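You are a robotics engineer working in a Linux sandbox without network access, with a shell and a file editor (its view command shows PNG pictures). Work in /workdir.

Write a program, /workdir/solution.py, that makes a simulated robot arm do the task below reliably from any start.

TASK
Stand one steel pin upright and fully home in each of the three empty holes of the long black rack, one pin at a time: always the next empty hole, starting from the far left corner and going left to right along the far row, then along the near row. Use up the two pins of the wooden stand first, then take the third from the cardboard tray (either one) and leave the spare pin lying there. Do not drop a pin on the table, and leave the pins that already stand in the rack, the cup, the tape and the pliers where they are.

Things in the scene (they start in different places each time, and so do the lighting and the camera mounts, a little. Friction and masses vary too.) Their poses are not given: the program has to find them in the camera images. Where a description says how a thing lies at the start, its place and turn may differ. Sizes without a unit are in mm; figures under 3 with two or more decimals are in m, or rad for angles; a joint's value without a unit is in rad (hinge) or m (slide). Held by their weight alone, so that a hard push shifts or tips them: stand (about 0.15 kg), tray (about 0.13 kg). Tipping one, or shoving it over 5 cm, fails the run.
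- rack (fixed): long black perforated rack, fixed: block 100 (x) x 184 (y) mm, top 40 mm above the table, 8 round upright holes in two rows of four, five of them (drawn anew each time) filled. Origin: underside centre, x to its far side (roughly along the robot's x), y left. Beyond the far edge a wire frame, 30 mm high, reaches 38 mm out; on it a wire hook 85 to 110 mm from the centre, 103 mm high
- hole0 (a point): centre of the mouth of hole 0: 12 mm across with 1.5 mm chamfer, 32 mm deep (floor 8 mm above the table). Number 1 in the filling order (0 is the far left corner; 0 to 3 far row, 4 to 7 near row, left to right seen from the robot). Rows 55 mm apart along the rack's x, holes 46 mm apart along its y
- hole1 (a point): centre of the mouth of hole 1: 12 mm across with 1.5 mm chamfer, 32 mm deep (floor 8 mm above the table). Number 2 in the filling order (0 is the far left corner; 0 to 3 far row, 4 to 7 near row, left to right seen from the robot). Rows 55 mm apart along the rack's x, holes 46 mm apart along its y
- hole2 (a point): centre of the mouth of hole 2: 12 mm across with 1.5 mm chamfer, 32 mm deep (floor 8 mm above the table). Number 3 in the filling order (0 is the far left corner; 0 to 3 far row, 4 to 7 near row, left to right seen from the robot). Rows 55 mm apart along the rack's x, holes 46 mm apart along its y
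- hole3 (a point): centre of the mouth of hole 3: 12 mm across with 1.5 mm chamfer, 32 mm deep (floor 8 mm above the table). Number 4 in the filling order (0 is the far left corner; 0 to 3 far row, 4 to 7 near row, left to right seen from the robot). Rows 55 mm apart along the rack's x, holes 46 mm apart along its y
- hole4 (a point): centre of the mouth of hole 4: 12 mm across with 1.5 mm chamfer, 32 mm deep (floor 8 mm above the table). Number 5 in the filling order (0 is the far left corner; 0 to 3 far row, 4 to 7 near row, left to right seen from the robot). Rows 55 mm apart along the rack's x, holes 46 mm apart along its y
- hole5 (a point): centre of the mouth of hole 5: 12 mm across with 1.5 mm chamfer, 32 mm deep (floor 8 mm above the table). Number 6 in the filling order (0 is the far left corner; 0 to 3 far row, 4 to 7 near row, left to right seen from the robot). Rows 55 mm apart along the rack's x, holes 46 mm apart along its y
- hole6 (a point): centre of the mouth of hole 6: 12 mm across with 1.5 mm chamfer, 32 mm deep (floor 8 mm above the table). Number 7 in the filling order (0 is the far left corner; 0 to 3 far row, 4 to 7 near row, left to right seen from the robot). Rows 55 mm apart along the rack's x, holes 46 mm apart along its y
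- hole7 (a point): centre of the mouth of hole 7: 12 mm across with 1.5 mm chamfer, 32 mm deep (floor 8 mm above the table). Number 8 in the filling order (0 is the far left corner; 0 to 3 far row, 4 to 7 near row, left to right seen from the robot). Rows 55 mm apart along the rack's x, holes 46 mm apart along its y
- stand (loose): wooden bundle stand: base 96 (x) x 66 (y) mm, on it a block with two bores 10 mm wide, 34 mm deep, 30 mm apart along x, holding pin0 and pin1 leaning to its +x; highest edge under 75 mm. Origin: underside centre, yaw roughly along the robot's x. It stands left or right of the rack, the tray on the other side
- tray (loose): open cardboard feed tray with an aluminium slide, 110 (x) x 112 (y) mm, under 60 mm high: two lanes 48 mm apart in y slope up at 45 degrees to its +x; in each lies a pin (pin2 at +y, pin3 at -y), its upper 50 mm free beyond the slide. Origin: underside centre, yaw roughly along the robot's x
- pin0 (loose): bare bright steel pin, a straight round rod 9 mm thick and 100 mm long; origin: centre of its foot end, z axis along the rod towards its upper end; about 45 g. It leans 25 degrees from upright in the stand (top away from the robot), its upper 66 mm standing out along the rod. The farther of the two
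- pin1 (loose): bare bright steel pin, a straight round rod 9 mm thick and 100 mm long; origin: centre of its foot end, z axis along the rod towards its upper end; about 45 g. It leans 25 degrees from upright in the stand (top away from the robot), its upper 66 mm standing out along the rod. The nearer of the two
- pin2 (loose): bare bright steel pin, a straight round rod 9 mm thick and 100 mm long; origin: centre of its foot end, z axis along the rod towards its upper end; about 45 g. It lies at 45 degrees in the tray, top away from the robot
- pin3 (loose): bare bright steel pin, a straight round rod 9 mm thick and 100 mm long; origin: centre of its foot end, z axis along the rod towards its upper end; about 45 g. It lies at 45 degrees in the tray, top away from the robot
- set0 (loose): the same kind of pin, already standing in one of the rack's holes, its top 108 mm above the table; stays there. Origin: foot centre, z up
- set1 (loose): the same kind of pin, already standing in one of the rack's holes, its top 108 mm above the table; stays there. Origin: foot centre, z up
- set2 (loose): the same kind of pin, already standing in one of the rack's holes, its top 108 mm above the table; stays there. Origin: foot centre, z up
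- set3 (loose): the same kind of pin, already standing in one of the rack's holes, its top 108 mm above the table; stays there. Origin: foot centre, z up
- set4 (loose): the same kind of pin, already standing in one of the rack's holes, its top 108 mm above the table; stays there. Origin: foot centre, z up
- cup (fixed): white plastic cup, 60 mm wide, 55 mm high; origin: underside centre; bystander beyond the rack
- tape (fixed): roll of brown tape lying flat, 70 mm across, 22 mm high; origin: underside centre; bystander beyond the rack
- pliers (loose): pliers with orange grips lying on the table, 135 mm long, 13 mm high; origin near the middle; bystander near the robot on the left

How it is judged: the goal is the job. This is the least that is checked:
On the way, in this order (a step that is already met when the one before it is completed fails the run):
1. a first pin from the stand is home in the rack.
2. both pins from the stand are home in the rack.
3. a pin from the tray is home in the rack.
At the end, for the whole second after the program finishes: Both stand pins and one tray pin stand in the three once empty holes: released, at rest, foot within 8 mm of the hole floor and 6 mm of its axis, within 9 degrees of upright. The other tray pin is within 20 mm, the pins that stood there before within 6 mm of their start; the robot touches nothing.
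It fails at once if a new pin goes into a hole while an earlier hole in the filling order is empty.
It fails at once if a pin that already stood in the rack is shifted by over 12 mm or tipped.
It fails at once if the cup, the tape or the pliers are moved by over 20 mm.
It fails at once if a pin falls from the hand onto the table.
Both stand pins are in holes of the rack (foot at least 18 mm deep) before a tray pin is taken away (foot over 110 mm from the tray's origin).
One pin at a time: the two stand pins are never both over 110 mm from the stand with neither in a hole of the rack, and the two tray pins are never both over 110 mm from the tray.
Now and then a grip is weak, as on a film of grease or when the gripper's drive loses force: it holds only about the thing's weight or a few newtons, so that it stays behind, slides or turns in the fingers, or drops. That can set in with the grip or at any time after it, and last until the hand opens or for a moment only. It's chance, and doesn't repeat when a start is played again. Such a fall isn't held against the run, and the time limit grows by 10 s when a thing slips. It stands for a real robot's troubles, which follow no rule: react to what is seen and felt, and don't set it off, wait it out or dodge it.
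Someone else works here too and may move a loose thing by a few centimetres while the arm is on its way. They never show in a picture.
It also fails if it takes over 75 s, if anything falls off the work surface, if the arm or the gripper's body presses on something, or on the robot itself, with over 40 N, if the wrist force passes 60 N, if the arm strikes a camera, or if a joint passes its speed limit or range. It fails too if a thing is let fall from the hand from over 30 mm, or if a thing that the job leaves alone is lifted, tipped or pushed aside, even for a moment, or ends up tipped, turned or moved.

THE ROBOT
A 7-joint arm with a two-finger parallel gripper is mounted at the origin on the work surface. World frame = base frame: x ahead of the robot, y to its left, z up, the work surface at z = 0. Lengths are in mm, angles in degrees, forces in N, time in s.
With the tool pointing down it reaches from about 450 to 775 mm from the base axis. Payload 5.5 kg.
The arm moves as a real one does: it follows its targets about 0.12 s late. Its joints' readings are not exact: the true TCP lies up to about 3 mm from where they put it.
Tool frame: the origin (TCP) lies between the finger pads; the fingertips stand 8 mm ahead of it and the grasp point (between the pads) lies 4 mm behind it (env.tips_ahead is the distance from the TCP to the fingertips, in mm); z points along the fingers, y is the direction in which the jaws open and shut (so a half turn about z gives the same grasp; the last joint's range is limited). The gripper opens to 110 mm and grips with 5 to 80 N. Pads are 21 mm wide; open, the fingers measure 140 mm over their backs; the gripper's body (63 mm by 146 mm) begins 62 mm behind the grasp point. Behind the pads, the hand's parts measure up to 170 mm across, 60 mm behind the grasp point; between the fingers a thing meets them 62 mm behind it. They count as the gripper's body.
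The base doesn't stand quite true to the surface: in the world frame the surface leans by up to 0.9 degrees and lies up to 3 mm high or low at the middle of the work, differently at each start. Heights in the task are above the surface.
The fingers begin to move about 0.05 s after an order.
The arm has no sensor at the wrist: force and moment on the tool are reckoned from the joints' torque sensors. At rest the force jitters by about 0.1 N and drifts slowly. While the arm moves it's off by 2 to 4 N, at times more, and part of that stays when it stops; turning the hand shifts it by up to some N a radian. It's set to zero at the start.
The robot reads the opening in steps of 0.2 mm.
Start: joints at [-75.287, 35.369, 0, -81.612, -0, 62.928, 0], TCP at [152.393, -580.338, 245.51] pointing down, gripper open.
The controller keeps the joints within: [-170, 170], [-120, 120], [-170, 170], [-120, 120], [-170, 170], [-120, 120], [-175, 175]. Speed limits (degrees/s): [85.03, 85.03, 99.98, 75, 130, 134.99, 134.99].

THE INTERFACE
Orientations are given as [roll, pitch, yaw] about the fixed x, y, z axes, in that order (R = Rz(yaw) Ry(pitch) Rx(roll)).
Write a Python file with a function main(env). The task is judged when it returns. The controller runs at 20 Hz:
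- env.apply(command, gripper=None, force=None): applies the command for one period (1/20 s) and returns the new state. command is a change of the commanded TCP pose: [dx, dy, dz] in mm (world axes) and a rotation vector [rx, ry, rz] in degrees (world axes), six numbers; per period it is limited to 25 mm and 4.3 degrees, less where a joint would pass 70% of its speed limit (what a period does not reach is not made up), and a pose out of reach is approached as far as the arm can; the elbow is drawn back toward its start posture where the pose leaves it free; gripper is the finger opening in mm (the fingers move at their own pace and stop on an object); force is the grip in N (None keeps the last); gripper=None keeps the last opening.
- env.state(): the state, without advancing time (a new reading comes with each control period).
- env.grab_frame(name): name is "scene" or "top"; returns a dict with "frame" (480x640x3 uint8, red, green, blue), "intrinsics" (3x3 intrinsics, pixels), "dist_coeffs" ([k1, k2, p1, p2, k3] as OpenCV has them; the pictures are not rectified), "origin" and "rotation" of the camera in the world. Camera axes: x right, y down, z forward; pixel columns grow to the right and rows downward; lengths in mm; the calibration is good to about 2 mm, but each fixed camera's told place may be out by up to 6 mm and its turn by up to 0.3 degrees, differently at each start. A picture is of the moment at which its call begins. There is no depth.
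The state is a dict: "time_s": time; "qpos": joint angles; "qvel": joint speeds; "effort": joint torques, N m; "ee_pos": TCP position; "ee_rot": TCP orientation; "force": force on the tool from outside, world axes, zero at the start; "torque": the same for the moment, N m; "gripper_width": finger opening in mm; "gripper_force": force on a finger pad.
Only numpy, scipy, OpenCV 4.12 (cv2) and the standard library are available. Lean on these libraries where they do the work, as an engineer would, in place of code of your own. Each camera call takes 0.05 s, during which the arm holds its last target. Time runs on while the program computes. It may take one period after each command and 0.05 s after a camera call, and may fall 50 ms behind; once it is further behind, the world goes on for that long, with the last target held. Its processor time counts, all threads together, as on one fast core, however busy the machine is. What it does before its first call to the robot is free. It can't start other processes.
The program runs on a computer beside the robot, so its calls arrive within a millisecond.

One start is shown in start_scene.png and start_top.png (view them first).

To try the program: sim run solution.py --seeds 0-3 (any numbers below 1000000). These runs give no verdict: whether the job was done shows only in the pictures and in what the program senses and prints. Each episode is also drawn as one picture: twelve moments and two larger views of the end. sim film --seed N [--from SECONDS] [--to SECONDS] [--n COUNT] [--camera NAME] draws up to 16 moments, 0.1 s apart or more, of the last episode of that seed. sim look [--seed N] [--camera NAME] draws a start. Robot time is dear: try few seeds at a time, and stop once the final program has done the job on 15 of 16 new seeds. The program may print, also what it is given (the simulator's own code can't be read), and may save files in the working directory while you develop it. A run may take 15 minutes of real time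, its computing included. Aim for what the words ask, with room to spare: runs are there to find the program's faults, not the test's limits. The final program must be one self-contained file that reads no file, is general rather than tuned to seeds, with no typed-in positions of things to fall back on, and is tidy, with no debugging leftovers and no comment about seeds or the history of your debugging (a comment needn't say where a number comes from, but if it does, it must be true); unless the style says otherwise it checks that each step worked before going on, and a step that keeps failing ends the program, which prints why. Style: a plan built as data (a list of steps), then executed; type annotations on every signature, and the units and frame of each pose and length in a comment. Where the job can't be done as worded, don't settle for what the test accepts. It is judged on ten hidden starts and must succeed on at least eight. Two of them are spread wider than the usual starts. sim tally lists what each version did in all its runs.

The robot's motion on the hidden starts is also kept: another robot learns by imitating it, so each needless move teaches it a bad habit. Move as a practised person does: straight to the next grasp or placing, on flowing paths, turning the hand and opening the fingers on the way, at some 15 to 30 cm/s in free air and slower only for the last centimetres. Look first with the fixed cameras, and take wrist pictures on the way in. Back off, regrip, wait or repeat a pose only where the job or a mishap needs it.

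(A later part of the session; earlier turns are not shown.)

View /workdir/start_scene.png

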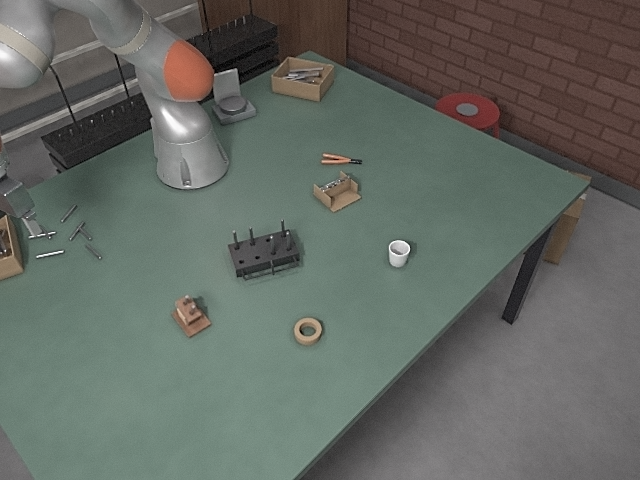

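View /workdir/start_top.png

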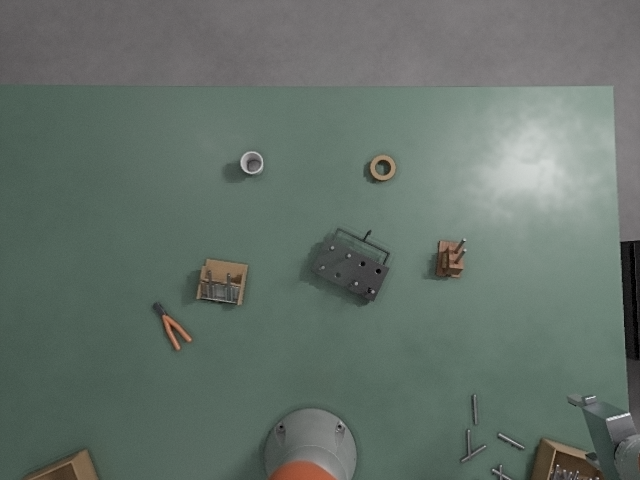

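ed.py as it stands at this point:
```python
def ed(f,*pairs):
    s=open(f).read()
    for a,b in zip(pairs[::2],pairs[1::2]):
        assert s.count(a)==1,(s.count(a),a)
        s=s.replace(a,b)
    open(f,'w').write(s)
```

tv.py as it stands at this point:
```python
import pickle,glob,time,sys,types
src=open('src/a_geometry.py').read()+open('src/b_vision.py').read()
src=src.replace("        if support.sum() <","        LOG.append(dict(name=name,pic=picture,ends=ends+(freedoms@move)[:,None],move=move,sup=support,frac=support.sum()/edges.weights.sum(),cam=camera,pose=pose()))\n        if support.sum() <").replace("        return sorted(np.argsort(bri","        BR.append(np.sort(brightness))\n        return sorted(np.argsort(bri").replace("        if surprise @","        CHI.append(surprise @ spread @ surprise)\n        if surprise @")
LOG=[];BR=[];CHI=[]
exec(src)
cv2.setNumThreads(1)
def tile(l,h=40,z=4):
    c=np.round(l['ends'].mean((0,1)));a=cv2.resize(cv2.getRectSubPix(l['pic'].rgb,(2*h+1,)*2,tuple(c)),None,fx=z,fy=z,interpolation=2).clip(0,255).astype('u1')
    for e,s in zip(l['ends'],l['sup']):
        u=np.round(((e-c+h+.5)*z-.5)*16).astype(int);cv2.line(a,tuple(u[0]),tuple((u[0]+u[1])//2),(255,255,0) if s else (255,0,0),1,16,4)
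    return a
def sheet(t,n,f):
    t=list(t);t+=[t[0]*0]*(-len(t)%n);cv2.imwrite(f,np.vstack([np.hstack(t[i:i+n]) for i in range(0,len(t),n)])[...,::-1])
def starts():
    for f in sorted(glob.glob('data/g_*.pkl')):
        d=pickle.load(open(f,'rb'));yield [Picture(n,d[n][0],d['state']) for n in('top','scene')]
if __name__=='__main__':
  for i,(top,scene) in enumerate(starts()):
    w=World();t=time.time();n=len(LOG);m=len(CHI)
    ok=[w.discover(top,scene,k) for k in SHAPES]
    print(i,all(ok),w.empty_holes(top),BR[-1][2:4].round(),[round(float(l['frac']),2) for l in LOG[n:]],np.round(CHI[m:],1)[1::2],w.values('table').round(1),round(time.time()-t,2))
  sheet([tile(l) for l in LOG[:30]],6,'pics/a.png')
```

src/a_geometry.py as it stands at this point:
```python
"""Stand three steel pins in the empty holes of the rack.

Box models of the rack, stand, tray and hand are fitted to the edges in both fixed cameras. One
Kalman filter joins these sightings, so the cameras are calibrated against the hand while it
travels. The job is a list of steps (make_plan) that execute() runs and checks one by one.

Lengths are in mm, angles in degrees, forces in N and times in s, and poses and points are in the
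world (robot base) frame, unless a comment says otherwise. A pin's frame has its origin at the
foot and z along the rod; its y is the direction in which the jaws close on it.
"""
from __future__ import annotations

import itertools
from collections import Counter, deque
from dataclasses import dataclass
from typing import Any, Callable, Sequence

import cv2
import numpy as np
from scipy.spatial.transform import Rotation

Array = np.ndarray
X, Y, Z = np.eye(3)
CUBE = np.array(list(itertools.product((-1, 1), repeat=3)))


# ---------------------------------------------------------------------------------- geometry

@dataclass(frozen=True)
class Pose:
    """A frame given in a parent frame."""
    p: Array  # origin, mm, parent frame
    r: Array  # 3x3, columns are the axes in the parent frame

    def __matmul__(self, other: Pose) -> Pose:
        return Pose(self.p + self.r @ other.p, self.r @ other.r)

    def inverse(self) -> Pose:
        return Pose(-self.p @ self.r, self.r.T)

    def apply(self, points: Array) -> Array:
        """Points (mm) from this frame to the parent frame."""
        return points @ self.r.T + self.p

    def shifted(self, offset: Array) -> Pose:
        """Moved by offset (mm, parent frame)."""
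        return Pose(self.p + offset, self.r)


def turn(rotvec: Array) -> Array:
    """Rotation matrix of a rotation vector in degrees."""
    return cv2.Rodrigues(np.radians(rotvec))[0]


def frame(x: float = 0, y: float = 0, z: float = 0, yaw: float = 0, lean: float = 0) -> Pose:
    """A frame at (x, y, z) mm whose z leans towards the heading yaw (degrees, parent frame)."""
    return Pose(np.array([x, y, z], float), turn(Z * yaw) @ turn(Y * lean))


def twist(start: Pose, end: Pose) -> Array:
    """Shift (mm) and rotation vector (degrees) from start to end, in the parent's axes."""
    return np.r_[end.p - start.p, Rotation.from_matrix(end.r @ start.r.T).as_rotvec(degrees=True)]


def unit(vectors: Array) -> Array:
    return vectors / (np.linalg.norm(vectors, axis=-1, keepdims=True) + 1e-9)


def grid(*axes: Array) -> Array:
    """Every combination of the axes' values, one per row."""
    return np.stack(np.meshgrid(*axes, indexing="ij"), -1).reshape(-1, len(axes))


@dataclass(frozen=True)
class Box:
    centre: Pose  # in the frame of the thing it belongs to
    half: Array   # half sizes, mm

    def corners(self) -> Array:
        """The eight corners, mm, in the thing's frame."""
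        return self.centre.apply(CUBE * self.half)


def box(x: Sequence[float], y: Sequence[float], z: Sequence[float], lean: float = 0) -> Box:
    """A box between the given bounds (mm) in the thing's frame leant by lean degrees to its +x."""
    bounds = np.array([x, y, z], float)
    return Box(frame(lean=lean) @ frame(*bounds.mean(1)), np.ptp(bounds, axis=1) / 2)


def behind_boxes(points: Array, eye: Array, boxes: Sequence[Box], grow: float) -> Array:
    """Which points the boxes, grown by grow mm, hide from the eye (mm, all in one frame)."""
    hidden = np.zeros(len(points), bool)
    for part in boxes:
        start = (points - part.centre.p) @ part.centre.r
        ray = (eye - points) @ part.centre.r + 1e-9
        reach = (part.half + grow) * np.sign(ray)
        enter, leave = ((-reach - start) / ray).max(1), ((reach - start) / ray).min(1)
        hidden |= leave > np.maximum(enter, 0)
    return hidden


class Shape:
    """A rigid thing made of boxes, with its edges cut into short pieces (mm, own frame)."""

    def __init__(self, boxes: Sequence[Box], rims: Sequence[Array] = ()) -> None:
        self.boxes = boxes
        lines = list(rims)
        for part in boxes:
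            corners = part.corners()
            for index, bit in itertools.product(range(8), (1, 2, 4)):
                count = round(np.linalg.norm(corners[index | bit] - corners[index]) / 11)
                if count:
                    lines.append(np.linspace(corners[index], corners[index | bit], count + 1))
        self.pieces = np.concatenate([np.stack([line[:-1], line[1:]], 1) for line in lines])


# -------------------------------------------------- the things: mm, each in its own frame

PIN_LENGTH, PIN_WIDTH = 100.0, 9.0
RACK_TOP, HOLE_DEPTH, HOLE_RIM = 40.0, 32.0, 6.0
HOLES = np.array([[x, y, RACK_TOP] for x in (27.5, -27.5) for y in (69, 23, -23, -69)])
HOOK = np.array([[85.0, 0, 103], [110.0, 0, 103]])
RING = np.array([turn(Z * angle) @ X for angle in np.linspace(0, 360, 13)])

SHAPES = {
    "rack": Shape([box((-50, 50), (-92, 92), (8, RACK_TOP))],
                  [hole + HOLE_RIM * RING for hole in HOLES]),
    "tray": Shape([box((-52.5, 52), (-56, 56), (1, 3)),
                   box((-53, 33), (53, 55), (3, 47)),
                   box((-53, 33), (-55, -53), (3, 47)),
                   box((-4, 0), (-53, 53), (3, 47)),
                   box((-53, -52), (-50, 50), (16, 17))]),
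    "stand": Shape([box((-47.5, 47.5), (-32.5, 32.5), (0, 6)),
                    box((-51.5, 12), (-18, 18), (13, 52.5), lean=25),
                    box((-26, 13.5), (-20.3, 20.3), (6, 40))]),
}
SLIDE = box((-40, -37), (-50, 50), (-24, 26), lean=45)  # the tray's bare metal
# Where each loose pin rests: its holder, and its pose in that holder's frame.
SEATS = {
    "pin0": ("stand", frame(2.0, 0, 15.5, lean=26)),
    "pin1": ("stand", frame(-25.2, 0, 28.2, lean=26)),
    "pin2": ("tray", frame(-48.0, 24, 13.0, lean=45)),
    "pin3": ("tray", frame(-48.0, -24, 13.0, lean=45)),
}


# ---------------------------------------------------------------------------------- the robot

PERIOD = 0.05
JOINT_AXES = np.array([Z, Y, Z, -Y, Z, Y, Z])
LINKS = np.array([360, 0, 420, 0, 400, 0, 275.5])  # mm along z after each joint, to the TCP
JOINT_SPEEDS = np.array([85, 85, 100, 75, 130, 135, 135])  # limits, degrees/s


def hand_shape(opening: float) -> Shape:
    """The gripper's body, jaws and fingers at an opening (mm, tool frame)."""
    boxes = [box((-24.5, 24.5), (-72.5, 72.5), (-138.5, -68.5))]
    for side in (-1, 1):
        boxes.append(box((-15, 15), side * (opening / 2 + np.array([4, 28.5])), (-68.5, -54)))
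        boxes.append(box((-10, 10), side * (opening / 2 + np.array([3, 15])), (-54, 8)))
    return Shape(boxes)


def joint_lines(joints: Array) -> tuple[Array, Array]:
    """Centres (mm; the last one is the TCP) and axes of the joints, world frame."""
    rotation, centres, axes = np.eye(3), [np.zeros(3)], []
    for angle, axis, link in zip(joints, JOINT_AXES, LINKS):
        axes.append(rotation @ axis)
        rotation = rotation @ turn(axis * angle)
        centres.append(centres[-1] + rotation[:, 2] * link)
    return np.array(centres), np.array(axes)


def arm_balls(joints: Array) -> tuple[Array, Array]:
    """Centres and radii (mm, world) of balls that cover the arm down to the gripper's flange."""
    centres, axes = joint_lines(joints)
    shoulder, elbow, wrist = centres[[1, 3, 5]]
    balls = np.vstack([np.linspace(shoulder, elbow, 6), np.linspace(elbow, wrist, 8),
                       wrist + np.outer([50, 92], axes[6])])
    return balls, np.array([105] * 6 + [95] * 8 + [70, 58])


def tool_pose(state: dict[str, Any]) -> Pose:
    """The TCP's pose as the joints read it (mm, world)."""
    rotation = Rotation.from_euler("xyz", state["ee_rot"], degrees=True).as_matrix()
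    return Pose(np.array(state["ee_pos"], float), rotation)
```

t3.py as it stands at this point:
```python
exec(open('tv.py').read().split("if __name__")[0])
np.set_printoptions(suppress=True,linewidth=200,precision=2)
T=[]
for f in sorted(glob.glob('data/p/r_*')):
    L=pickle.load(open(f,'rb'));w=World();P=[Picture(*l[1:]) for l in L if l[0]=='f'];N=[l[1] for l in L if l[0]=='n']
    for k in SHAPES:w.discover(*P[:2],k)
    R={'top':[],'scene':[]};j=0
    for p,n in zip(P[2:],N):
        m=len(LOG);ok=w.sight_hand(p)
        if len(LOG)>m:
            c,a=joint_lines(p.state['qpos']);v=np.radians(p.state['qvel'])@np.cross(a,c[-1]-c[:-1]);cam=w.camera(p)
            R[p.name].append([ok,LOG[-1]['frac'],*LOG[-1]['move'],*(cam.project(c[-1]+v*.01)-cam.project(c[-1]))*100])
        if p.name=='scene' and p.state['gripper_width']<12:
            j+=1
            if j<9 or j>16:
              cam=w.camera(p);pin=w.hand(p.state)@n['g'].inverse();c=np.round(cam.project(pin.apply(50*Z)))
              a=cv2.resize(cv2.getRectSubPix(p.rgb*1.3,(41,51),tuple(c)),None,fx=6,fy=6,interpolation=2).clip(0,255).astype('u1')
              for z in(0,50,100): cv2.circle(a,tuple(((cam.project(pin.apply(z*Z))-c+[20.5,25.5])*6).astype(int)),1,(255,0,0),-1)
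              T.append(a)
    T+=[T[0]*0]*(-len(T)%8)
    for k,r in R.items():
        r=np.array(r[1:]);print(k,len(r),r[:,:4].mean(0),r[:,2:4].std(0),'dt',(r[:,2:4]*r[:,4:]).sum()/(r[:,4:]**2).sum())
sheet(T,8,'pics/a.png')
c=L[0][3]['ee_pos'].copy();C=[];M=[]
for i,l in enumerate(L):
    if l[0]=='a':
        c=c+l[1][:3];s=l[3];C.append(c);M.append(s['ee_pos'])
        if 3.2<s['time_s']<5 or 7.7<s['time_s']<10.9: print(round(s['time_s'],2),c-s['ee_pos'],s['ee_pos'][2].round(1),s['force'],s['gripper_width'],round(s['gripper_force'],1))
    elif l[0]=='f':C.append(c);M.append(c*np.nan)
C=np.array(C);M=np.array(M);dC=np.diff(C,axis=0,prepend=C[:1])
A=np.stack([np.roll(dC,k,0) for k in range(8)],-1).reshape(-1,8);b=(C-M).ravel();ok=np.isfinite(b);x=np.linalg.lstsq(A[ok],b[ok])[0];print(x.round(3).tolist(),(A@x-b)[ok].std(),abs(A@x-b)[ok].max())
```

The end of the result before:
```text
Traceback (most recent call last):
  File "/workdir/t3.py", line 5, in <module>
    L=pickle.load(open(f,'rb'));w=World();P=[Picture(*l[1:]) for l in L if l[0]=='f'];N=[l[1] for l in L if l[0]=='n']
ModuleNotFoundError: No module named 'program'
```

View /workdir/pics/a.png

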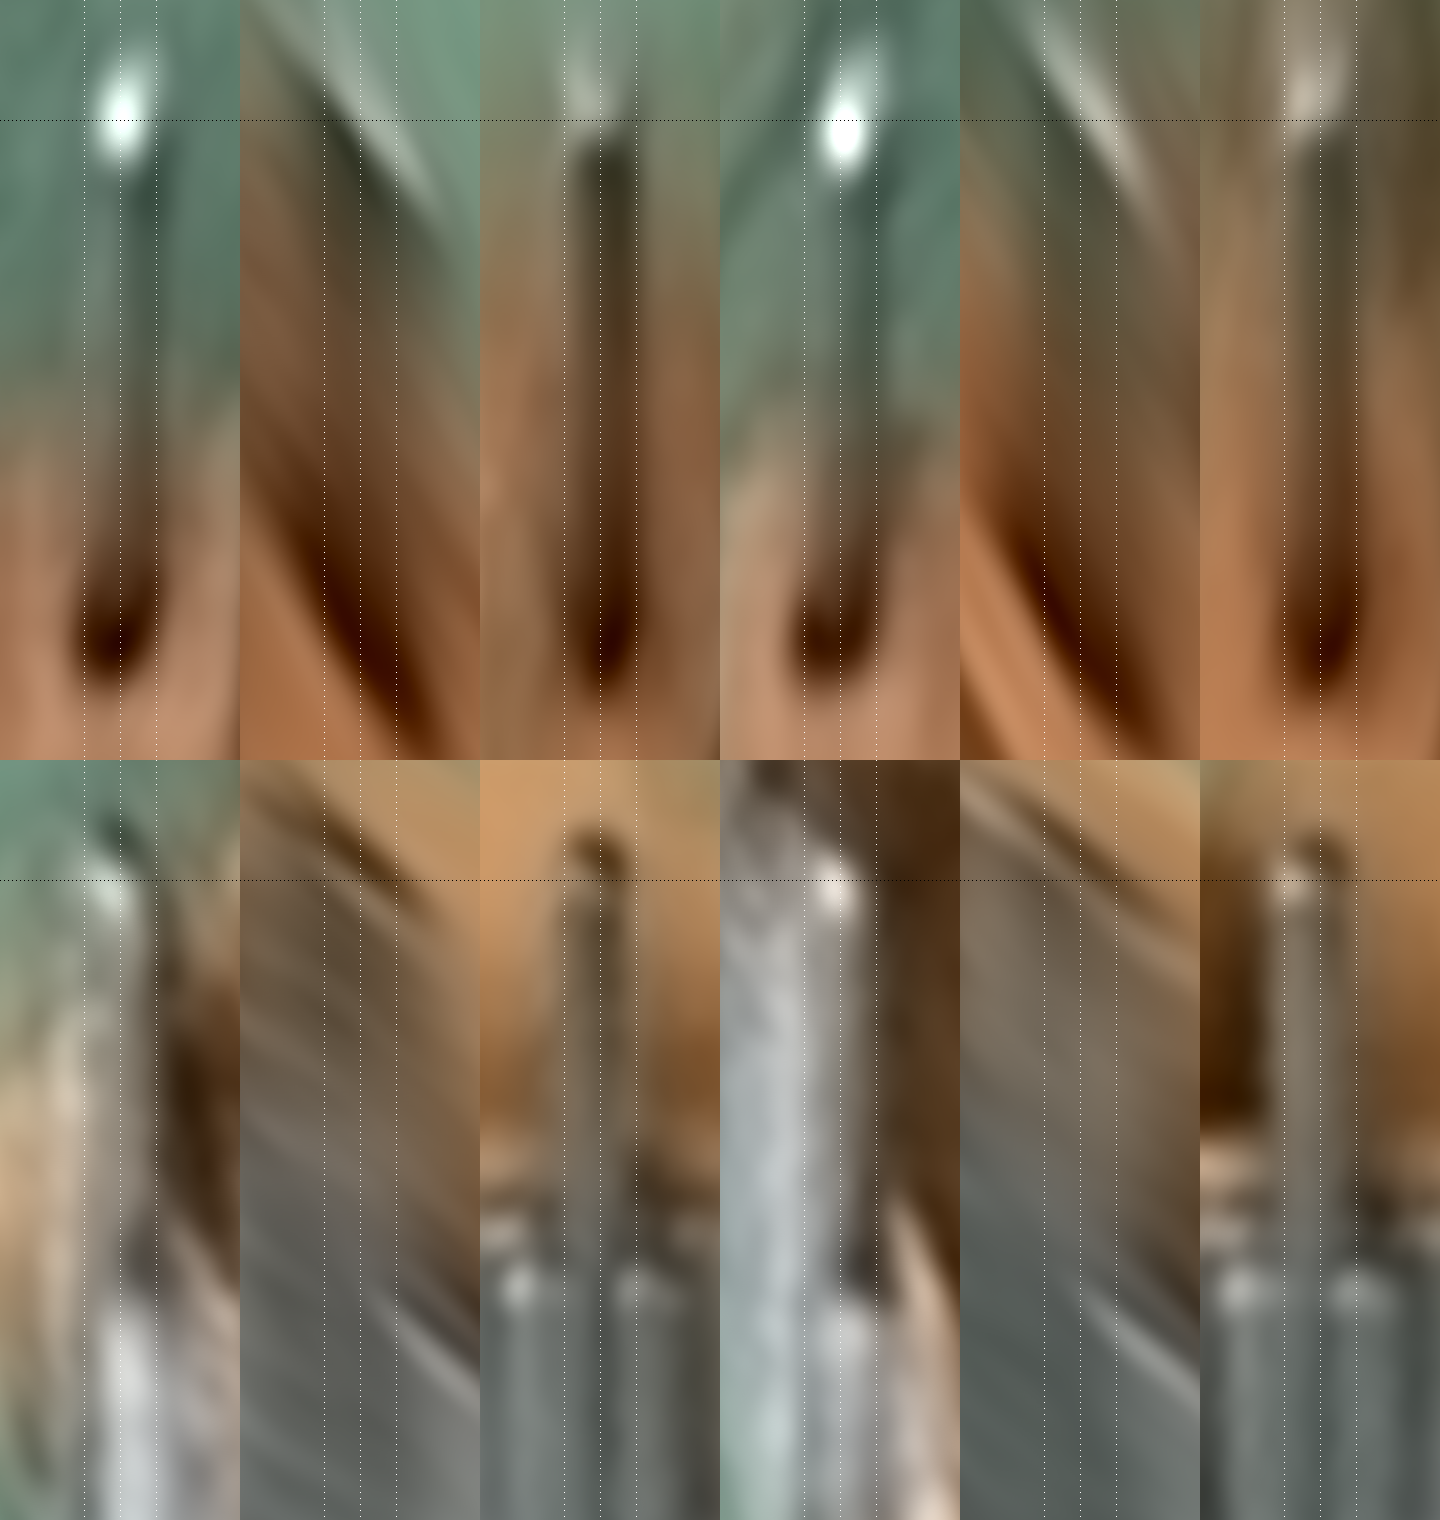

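```bash
cd /workdir; export OMP_NUM_THREADS=1; sed -i "s/^cv2.setNumThreads(1)/&;sys.modules['program']=sys.modules['__main__']/" tv.py; python3 t3.py
```

View /workdir/pics/a.png

```text
top 8 [ 0.75  0.73 -0.03 -0.04] [0.38 0.93] dt -0.0012700438639823958
scene 35 [ 1.    0.73  0.01 -0.06] [0.23 0.33] dt -0.001964111720077246
top 5 [ 0.8   0.86 -0.2   0.02] [0.56 0.67] dt 0.005831910917618542
scene 36 [1.   0.72 0.03 0.05] [0.18 0.27] dt -0.0005919183051495185
top 1 [ 1.    0.91  0.2  -0.46] [0. 0.] dt 0.001775745766287867
scene 36 [1.   0.7  0.02 0.01] [0.25 0.26] dt -0.002747437720455129
3.27 [ 0.12 -0.05 -6.59] 123.8 [0.3  0.61 0.46] 36.058 0.0
3.33 [-0.06 -0.06 -8.19] 120.9 [0.95 0.81 2.24] 36.058 0.0
3.38 [-0.21 -0.11 -8.83] 117.3 [1.41 0.96 1.23] 36.058 0.0
3.42 [-0.25 -0.18 -8.47] 113.2 [1.2  0.26 0.04] 36.058 0.0
3.48 [-0.24 -0.21 -7.23] 109.2 [0.32 0.7  0.53] 36.058 0.0
3.52 [-0.15 -0.2  -5.36] 105.7 [ 0.6  -0.44 -0.02] 36.058 0.0
3.58 [-0.04 -0.15 -3.36] 103.0 [0.29 1.18 0.24] 36.058 0.0
3.62 [ 0.04 -0.1  -1.73] 101.2 [0.84 0.31 0.56] 36.058 0.0
3.67 [ 0.07 -0.06 -0.74] 100.2 [0.44 0.54 0.43] 36.058 0.0
3.73 [ 0.06 -0.04 -0.29] 99.8 [0.18 0.64 0.88] 36.058 0.0
3.77 [ 0.04 -0.02 -0.11] 99.6 [0.06 0.73 1.2 ] 26.862000000000002 0.0
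3.83 [ 0.03 -0.   -0.04] 99.5 [0.06 0.83 1.34] 11.374 0.0
3.88 [ 0.01 -0.   -0.02] 99.5 [0.12 0.91 1.65] 8.47 25.0
3.92 [ 0.01 -0.01 -0.  ] 99.5 [0.14 0.97 1.86] 8.47 25.0
3.98 [-0.   -0.   -0.01] 99.5 [0.07 0.9  1.89] 8.47 25.0
4.03 [-0.    0.01 -0.01] 99.5 [-0.    0.81  1.67] 8.47 25.0
4.08 [ 0.    0.   -0.01] 99.5 [0.14 0.86 1.82] 8.47 25.0
4.12 [-0.   -0.01 -0.01] 99.5 [0.08 0.73 1.88] 8.47 25.0
4.17 [-0.   -0.01 -0.01] 99.5 [0.14 0.82 1.78] 8.47 25.0
4.22 [-0.   -0.   -0.01] 99.5 [0.24 0.94 1.78] 8.47 25.0
4.28 [ 0.    0.   -0.01] 99.5 [0.11 0.85 1.73] 8.47 25.0
4.38 [ 0.07 -0.02  0.13] 99.5 [0.15 0.94 1.74] 8.47 25.0
4.42 [ 0.4  -0.09  0.73] 99.5 [-0.33  1.07  1.18] 8.47 25.0
4.47 [ 1.   -0.24  1.97] 99.8 [0.13 1.48 0.41] 8.47 25.0
4.53 [ 1.84 -0.44  3.7 ] 100.6 [-0.54  1.68  0.17] 8.47 25.0
4.58 [ 2.74 -0.64  5.53] 102.2 [-0.28  2.42  0.58] 8.47 25.0
4.62 [ 3.45 -0.8   7.03] 104.6 [-0.38  1.35 -1.24] 8.47 25.0
4.67 [ 3.86 -0.89  7.94] 107.7 [-0.11  0.62 -0.92] 8.47 25.0
4.72 [ 4.04 -0.92  8.36] 111.3 [ 0.93  1.41 -1.58] 8.47 25.0
4.78 [ 4.1  -0.93  8.53] 115.2 [ 1.49  1.05 -2.19] 8.47 25.0
4.83 [ 4.11 -0.93  8.59] 119.1 [ 0.01  1.99 -1.63] 8.47 25.0
4.88 [ 4.06 -0.88  8.9 ] 123.2 [ 0.8   0.59 -1.07] 8.47 25.0
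4.92 [ 3.89 -0.61 10.1 ] 127.3 [-0.33  0.77 -1.41] 8.47 25.0
4.97 [ 3.64  0.18 12.53] 131.9 [-0.1   0.89 -2.42] 8.47 25.0
7.72 [-0.01  0.03 -5.33] 134.4 [-0.11  0.66 -1.89] 8.47 25.0
7.78 [ 0.06  0.02 -3.27] 131.7 [-0.72  2.39 -1.29] 8.47 25.0
7.83 [ 0.11  0.03 -1.61] 129.9 [-0.7   1.65 -1.14] 8.47 25.0
7.92 [ 0.09  0.01 -0.26] 128.5 [-0.39  1.04 -0.61] 8.47 25.0
7.97 [ 0.06  0.   -0.25] 128.3 [-0.35  0.8   0.11] 8.47 25.0
8.03 [ 0.03  0.01 -0.49] 128.2 [-0.15  0.75  0.28] 8.47 25.0
8.07 [ 0.01  0.02 -0.91] 128.0 [-0.38  1.26  0.87] 8.47 25.0
8.12 [-0.01  0.01 -1.36] 127.6 [-0.36  1.22  1.13] 8.47 25.0
8.18 [-0.03  0.03 -1.73] 127.0 [-0.6   0.88  0.43] 8.47 25.0
8.22 [-0.02  0.01 -1.95] 126.2 [-0.72  0.78  0.13] 8.47 25.0
8.28 [-0.02  0.02 -2.05] 125.3 [-0.84  0.91  0.39] 8.47 25.0
8.32 [-0.01  0.01 -2.08] 124.4 [-0.32  1.19 -0.22] 8.47 25.0
8.38 [-0.    0.02 -2.09] 123.4 [-0.72  1.15  0.22] 8.47 25.0
8.43 [-0.01  0.02 -2.1 ] 122.4 [0.65 0.93 0.33] 8.47 25.0
8.47 [ 0.    0.02 -2.1 ] 121.4 [0.86 0.88 0.42] 8.47 25.0
8.53 [-0.    0.01 -2.11] 120.4 [0.17 0.58 0.15] 8.47 25.0
8.57 [-0.02  0.02 -2.12] 119.4 [ 0.04  0.38 -0.37] 8.47 25.0
8.62 [-0.04  0.03 -2.13] 118.4 [-0.13 -0.02  0.48] 8.47 25.0
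8.68 [-0.04  0.02 -2.14] 117.4 [0.18 0.67 0.42] 8.47 25.0
8.72 [-0.05  0.03 -2.14] 116.4 [ 0.17  0.35 -0.14] 8.47 25.0
8.78 [-0.05  0.03 -2.14] 115.4 [ 0.59  0.06 -0.33] 8.47 25.0
8.82 [-0.05  0.03 -2.15] 114.4 [ 1.12 -0.12  0.4 ] 8.47 25.0
8.88 [-0.06  0.02 -2.15] 113.4 [1.42 0.73 0.66] 8.47 25.0
8.93 [-0.06  0.03 -2.15] 112.4 [1.51 0.32 0.09] 8.47 25.0
8.97 [-0.06  0.03 -2.15] 111.4 [1.63 1.   0.12] 8.47 25.0
9.03 [-0.06  0.03 -2.16] 110.4 [0.6  0.33 0.3 ] 8.47 25.0
9.07 [-0.07  0.03 -2.16] 109.4 [0.28 1.58 0.66] 8.47 25.0
9.12 [-0.07  0.03 -2.16] 108.4 [0.76 0.59 0.4 ] 8.47 25.0
9.18 [-0.08  0.02 -2.17] 107.4 [0.37 0.12 0.49] 8.47 25.0
9.22 [-0.08  0.03 -2.17] 106.4 [ 0.3  -0.14  0.01] 8.47 25.0
9.28 [-0.09  0.03 -2.17] 105.5 [0.88 0.2  0.07] 8.47 25.0
9.32 [-0.09  0.02 -2.17] 104.5 [0.32 0.2  0.57] 8.47 25.0
9.38 [-0.09  0.03 -2.18] 103.5 [0.03 1.11 1.19] 8.47 25.0
9.43 [-0.09  0.03 -2.17] 102.5 [0.   0.45 1.12] 8.47 25.0
9.47 [-0.09  0.03 -2.17] 101.5 [0.04 0.32 1.16] 8.47 25.0
9.53 [-0.1   0.03 -2.18] 100.5 [-0.38 -0.45  1.05] 8.47 25.0
9.57 [-0.1   0.02 -2.18] 99.5 [-0.93 -0.04  1.57] 8.47 25.0
9.62 [-0.11  0.02 -2.18] 98.5 [-0.49  0.81  2.17] 8.47 25.0
9.68 [-0.11  0.02 -2.19] 97.5 [-0.09  1.27  2.05] 8.47 25.0
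9.72 [-0.11  0.02 -2.19] 96.5 [0.6  0.79 1.78] 8.47 25.0
9.78 [-0.12  0.02 -2.19] 95.5 [0.12 1.03 1.62] 8.47 25.0
9.82 [-0.12  0.02 -2.2 ] 94.5 [-0.    1.23  1.42] 8.47 25.0
9.88 [-0.12  0.03 -2.2 ] 93.5 [0.26 0.98 0.15] 8.47 25.0
9.93 [-0.13  0.02 -2.2 ] 92.5 [-0.05  0.51 -0.09] 8.47 25.0
9.97 [-0.13  0.03 -2.2 ] 91.5 [ 0.81 -0.1   0.35] 8.47 25.0
10.03 [-0.14  0.03 -2.22] 90.5 [0.34 1.03 1.  ] 8.47 25.0
10.07 [-0.14  0.02 -2.22] 89.5 [0.63 0.88 0.06] 8.47 25.0
10.12 [-0.15  0.02 -2.21] 88.5 [-0.32  0.17  6.82] 8.47 25.0
10.18 [-0.64 -0.01 -2.73] 88.0 [-0.5   0.38 22.13] 8.47 25.0
10.22 [-0.53 -0.04  0.29] 87.7 [-0.91 -0.25 29.93] 8.47 25.0
10.28 [-0.64 -0.02  0.05] 88.0 [-1.41  0.03 16.65] 8.47 25.0
10.32 [-0.47  0.02 -0.22] 88.2 [-1.1  -0.05 10.98] 8.47 25.0
10.38 [-0.39  0.02 -0.34] 88.4 [-1.2   0.11  8.75] 8.47 25.0
10.43 [-0.36  0.02 -0.38] 88.4 [-1.02  0.03  8.1 ] 8.47 25.0
10.53 [-0.32  0.02 -0.39] 88.4 [-1.03  0.03  7.48] 8.47 25.0
10.57 [-0.13  0.01 -0.17] 88.2 [-0.11  0.36 -0.86] 16.94 0.0
10.62 [-0.02  0.01 -0.04] 88.1 [ 0.08  0.46 -0.46] 22.748 0.0
10.68 [ 0.01 -0.   -0.01] 88.0 [ 0.35  0.59 -0.38] 24.926000000000002 0.0
10.72 [ 0.01 -0.   -0.  ] 88.0 [ 0.34  0.71 -0.47] 25.652 0.0
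10.78 [ 0.01  0.01 -0.  ] 88.0 [ 0.22  0.71 -0.37] 25.894000000000002 0.0
10.82 [ 0.   -0.01  0.26] 88.0 [ 0.21  0.58 -0.57] 25.894000000000002 0.0
10.88 [ 0.02 -0.    1.37] 88.1 [-0.03  0.41 -1.32] 25.894000000000002 0.0
[0.964, 0.681, 0.306, 0.115, 0.041, 0.016, 0.006, 0.003] 0.127678118275284 1.3222893626835877
```

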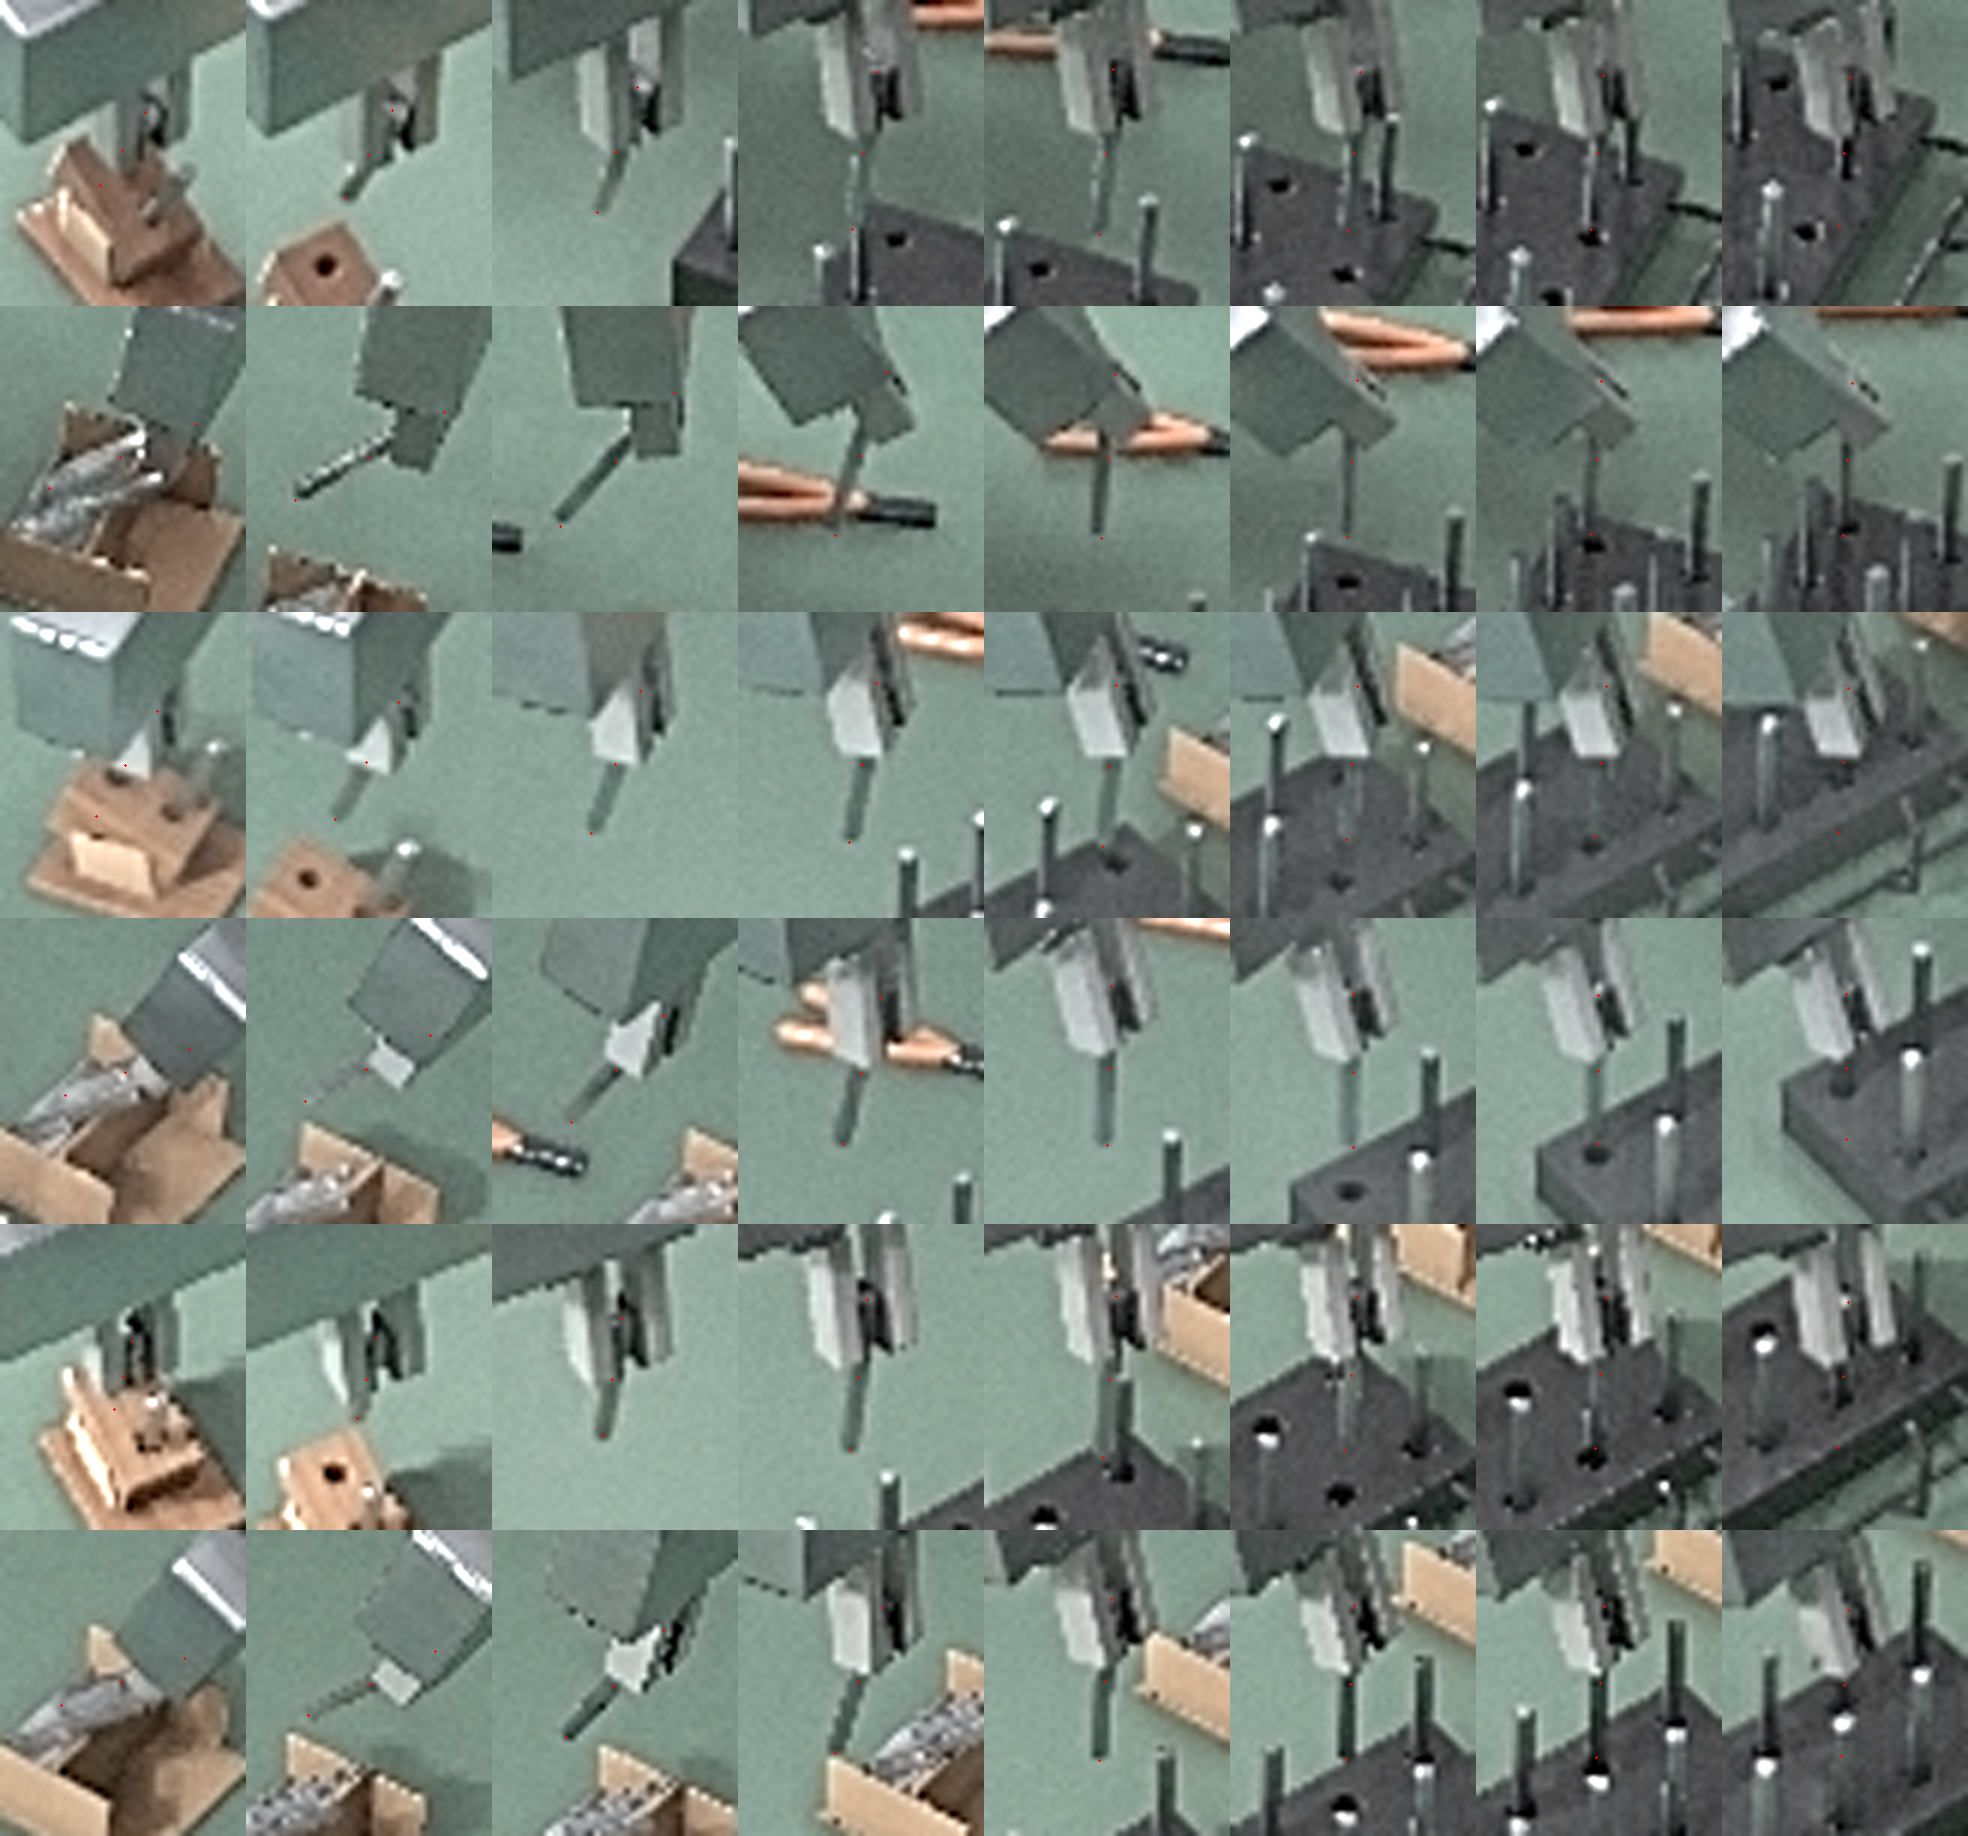

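```bash
cd /workdir; export OMP_NUM_THREADS=1; python3 - <<'E'
from ed import ed
ed('src/a_geometry.py','''np.linspace(elbow, wrist, 8),
                       wrist + np.outer([50, 92], axes[6])])
    return balls, np.array([105] * 6 + [95] * 8 + [70, 58])''','''np.linspace(elbow, wrist, 9),
                       wrist + np.outer([-25, 40, 80, 103], axes[6]),
                       wrist - 50 * axes[5] - np.outer([0, 45, 90], axes[4])])
    return balls, np.array([105] * 6 + [90] * 5 + [72] * 4 + [72, 66, 56, 47] + [55] * 3)''')
E
cat > t4.py <<'E'
exec(open('tv.py').read().split("if __name__")[0])
np.set_printoptions(suppress=True,linewidth=200,precision=2)
T=[]
for f in sorted(glob.glob('data/p/r_*')):
    L=pickle.load(open(f,'rb'));w=World();P=[Picture(*l[1:]) for l in L if l[0]=='f']
    for k in SHAPES:w.discover(*P[:2],k)
    for p in P[1::-1]+P[2:]:
        m=len(LOG);ok=w.sight_hand(p)
        if (p.name=='top' or p is P[1]):
          if len(LOG)>m:
            l=LOG[-1];print(ok,l['move'],l['sup'].sum().round(1),round(l['frac'],2),round(CHI[-1],1));T.append(tile(l,45,3))
          else: print('-')
sheet(T,7,'pics/a.png')
E
python3 t4.py
```

View /workdir/pics/a.png

```text
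True [ 1.3  -0.53] 29.9 0.52 0.6
True [-4.7   0.13] 45.7 0.66 10.3
True [-0.46  0.27] 29.5 0.88 1.5
True [-0.46 -0.17] 19.3 0.87 2.0
-
-
True [-0.1  1. ] 17.2 0.81 6.4
-
-
-
-
True [0.14 0.23] 9.2 0.69 0.7
-
-
True [0.8  0.23] 12.2 0.72 5.8
True [-0.47  0.3 ] 35.7 0.64 3.8
True [-0.33  0.07] 40.3 0.66 2.2
True [ 1.13 -0.54] 47.3 0.74 0.5
True [-1.43  0.36] 33.2 0.56 1.3
True [-0.24  0.46] 23.9 0.79 1.9
True [-0.3  -0.64] 19.4 0.9 4.3
-
False [ 0.6  -0.34] 7.8 0.76 3.2
True [0.67 0.27] 13.4 0.84 3.9
-
-
-
True [ 0.03 -0.54] 15.3 0.91 1.8
True [0.33 0.13] 18.7 0.82 1.8
-
-
-
True [0.03 0.5 ] 15.7 0.83 2.4
True [-0.07  0.27] 32.0 0.87 1.3
True [3.8  0.84] 43.3 0.69 4.3
True [0.8  0.06] 39.7 0.56 0.6
True [-0.2  0.9] 19.6 0.55 5.9
True [-0.04 -0.57] 23.0 0.88 3.1
-
-
-
-
True [-0.07  0.23] 11.5 0.8 0.3
False [0.23 0.14] 5.3 0.45 4.4
-
-
-
-
-
-
False [0.33 0.47] 6.3 0.54 0.0
```

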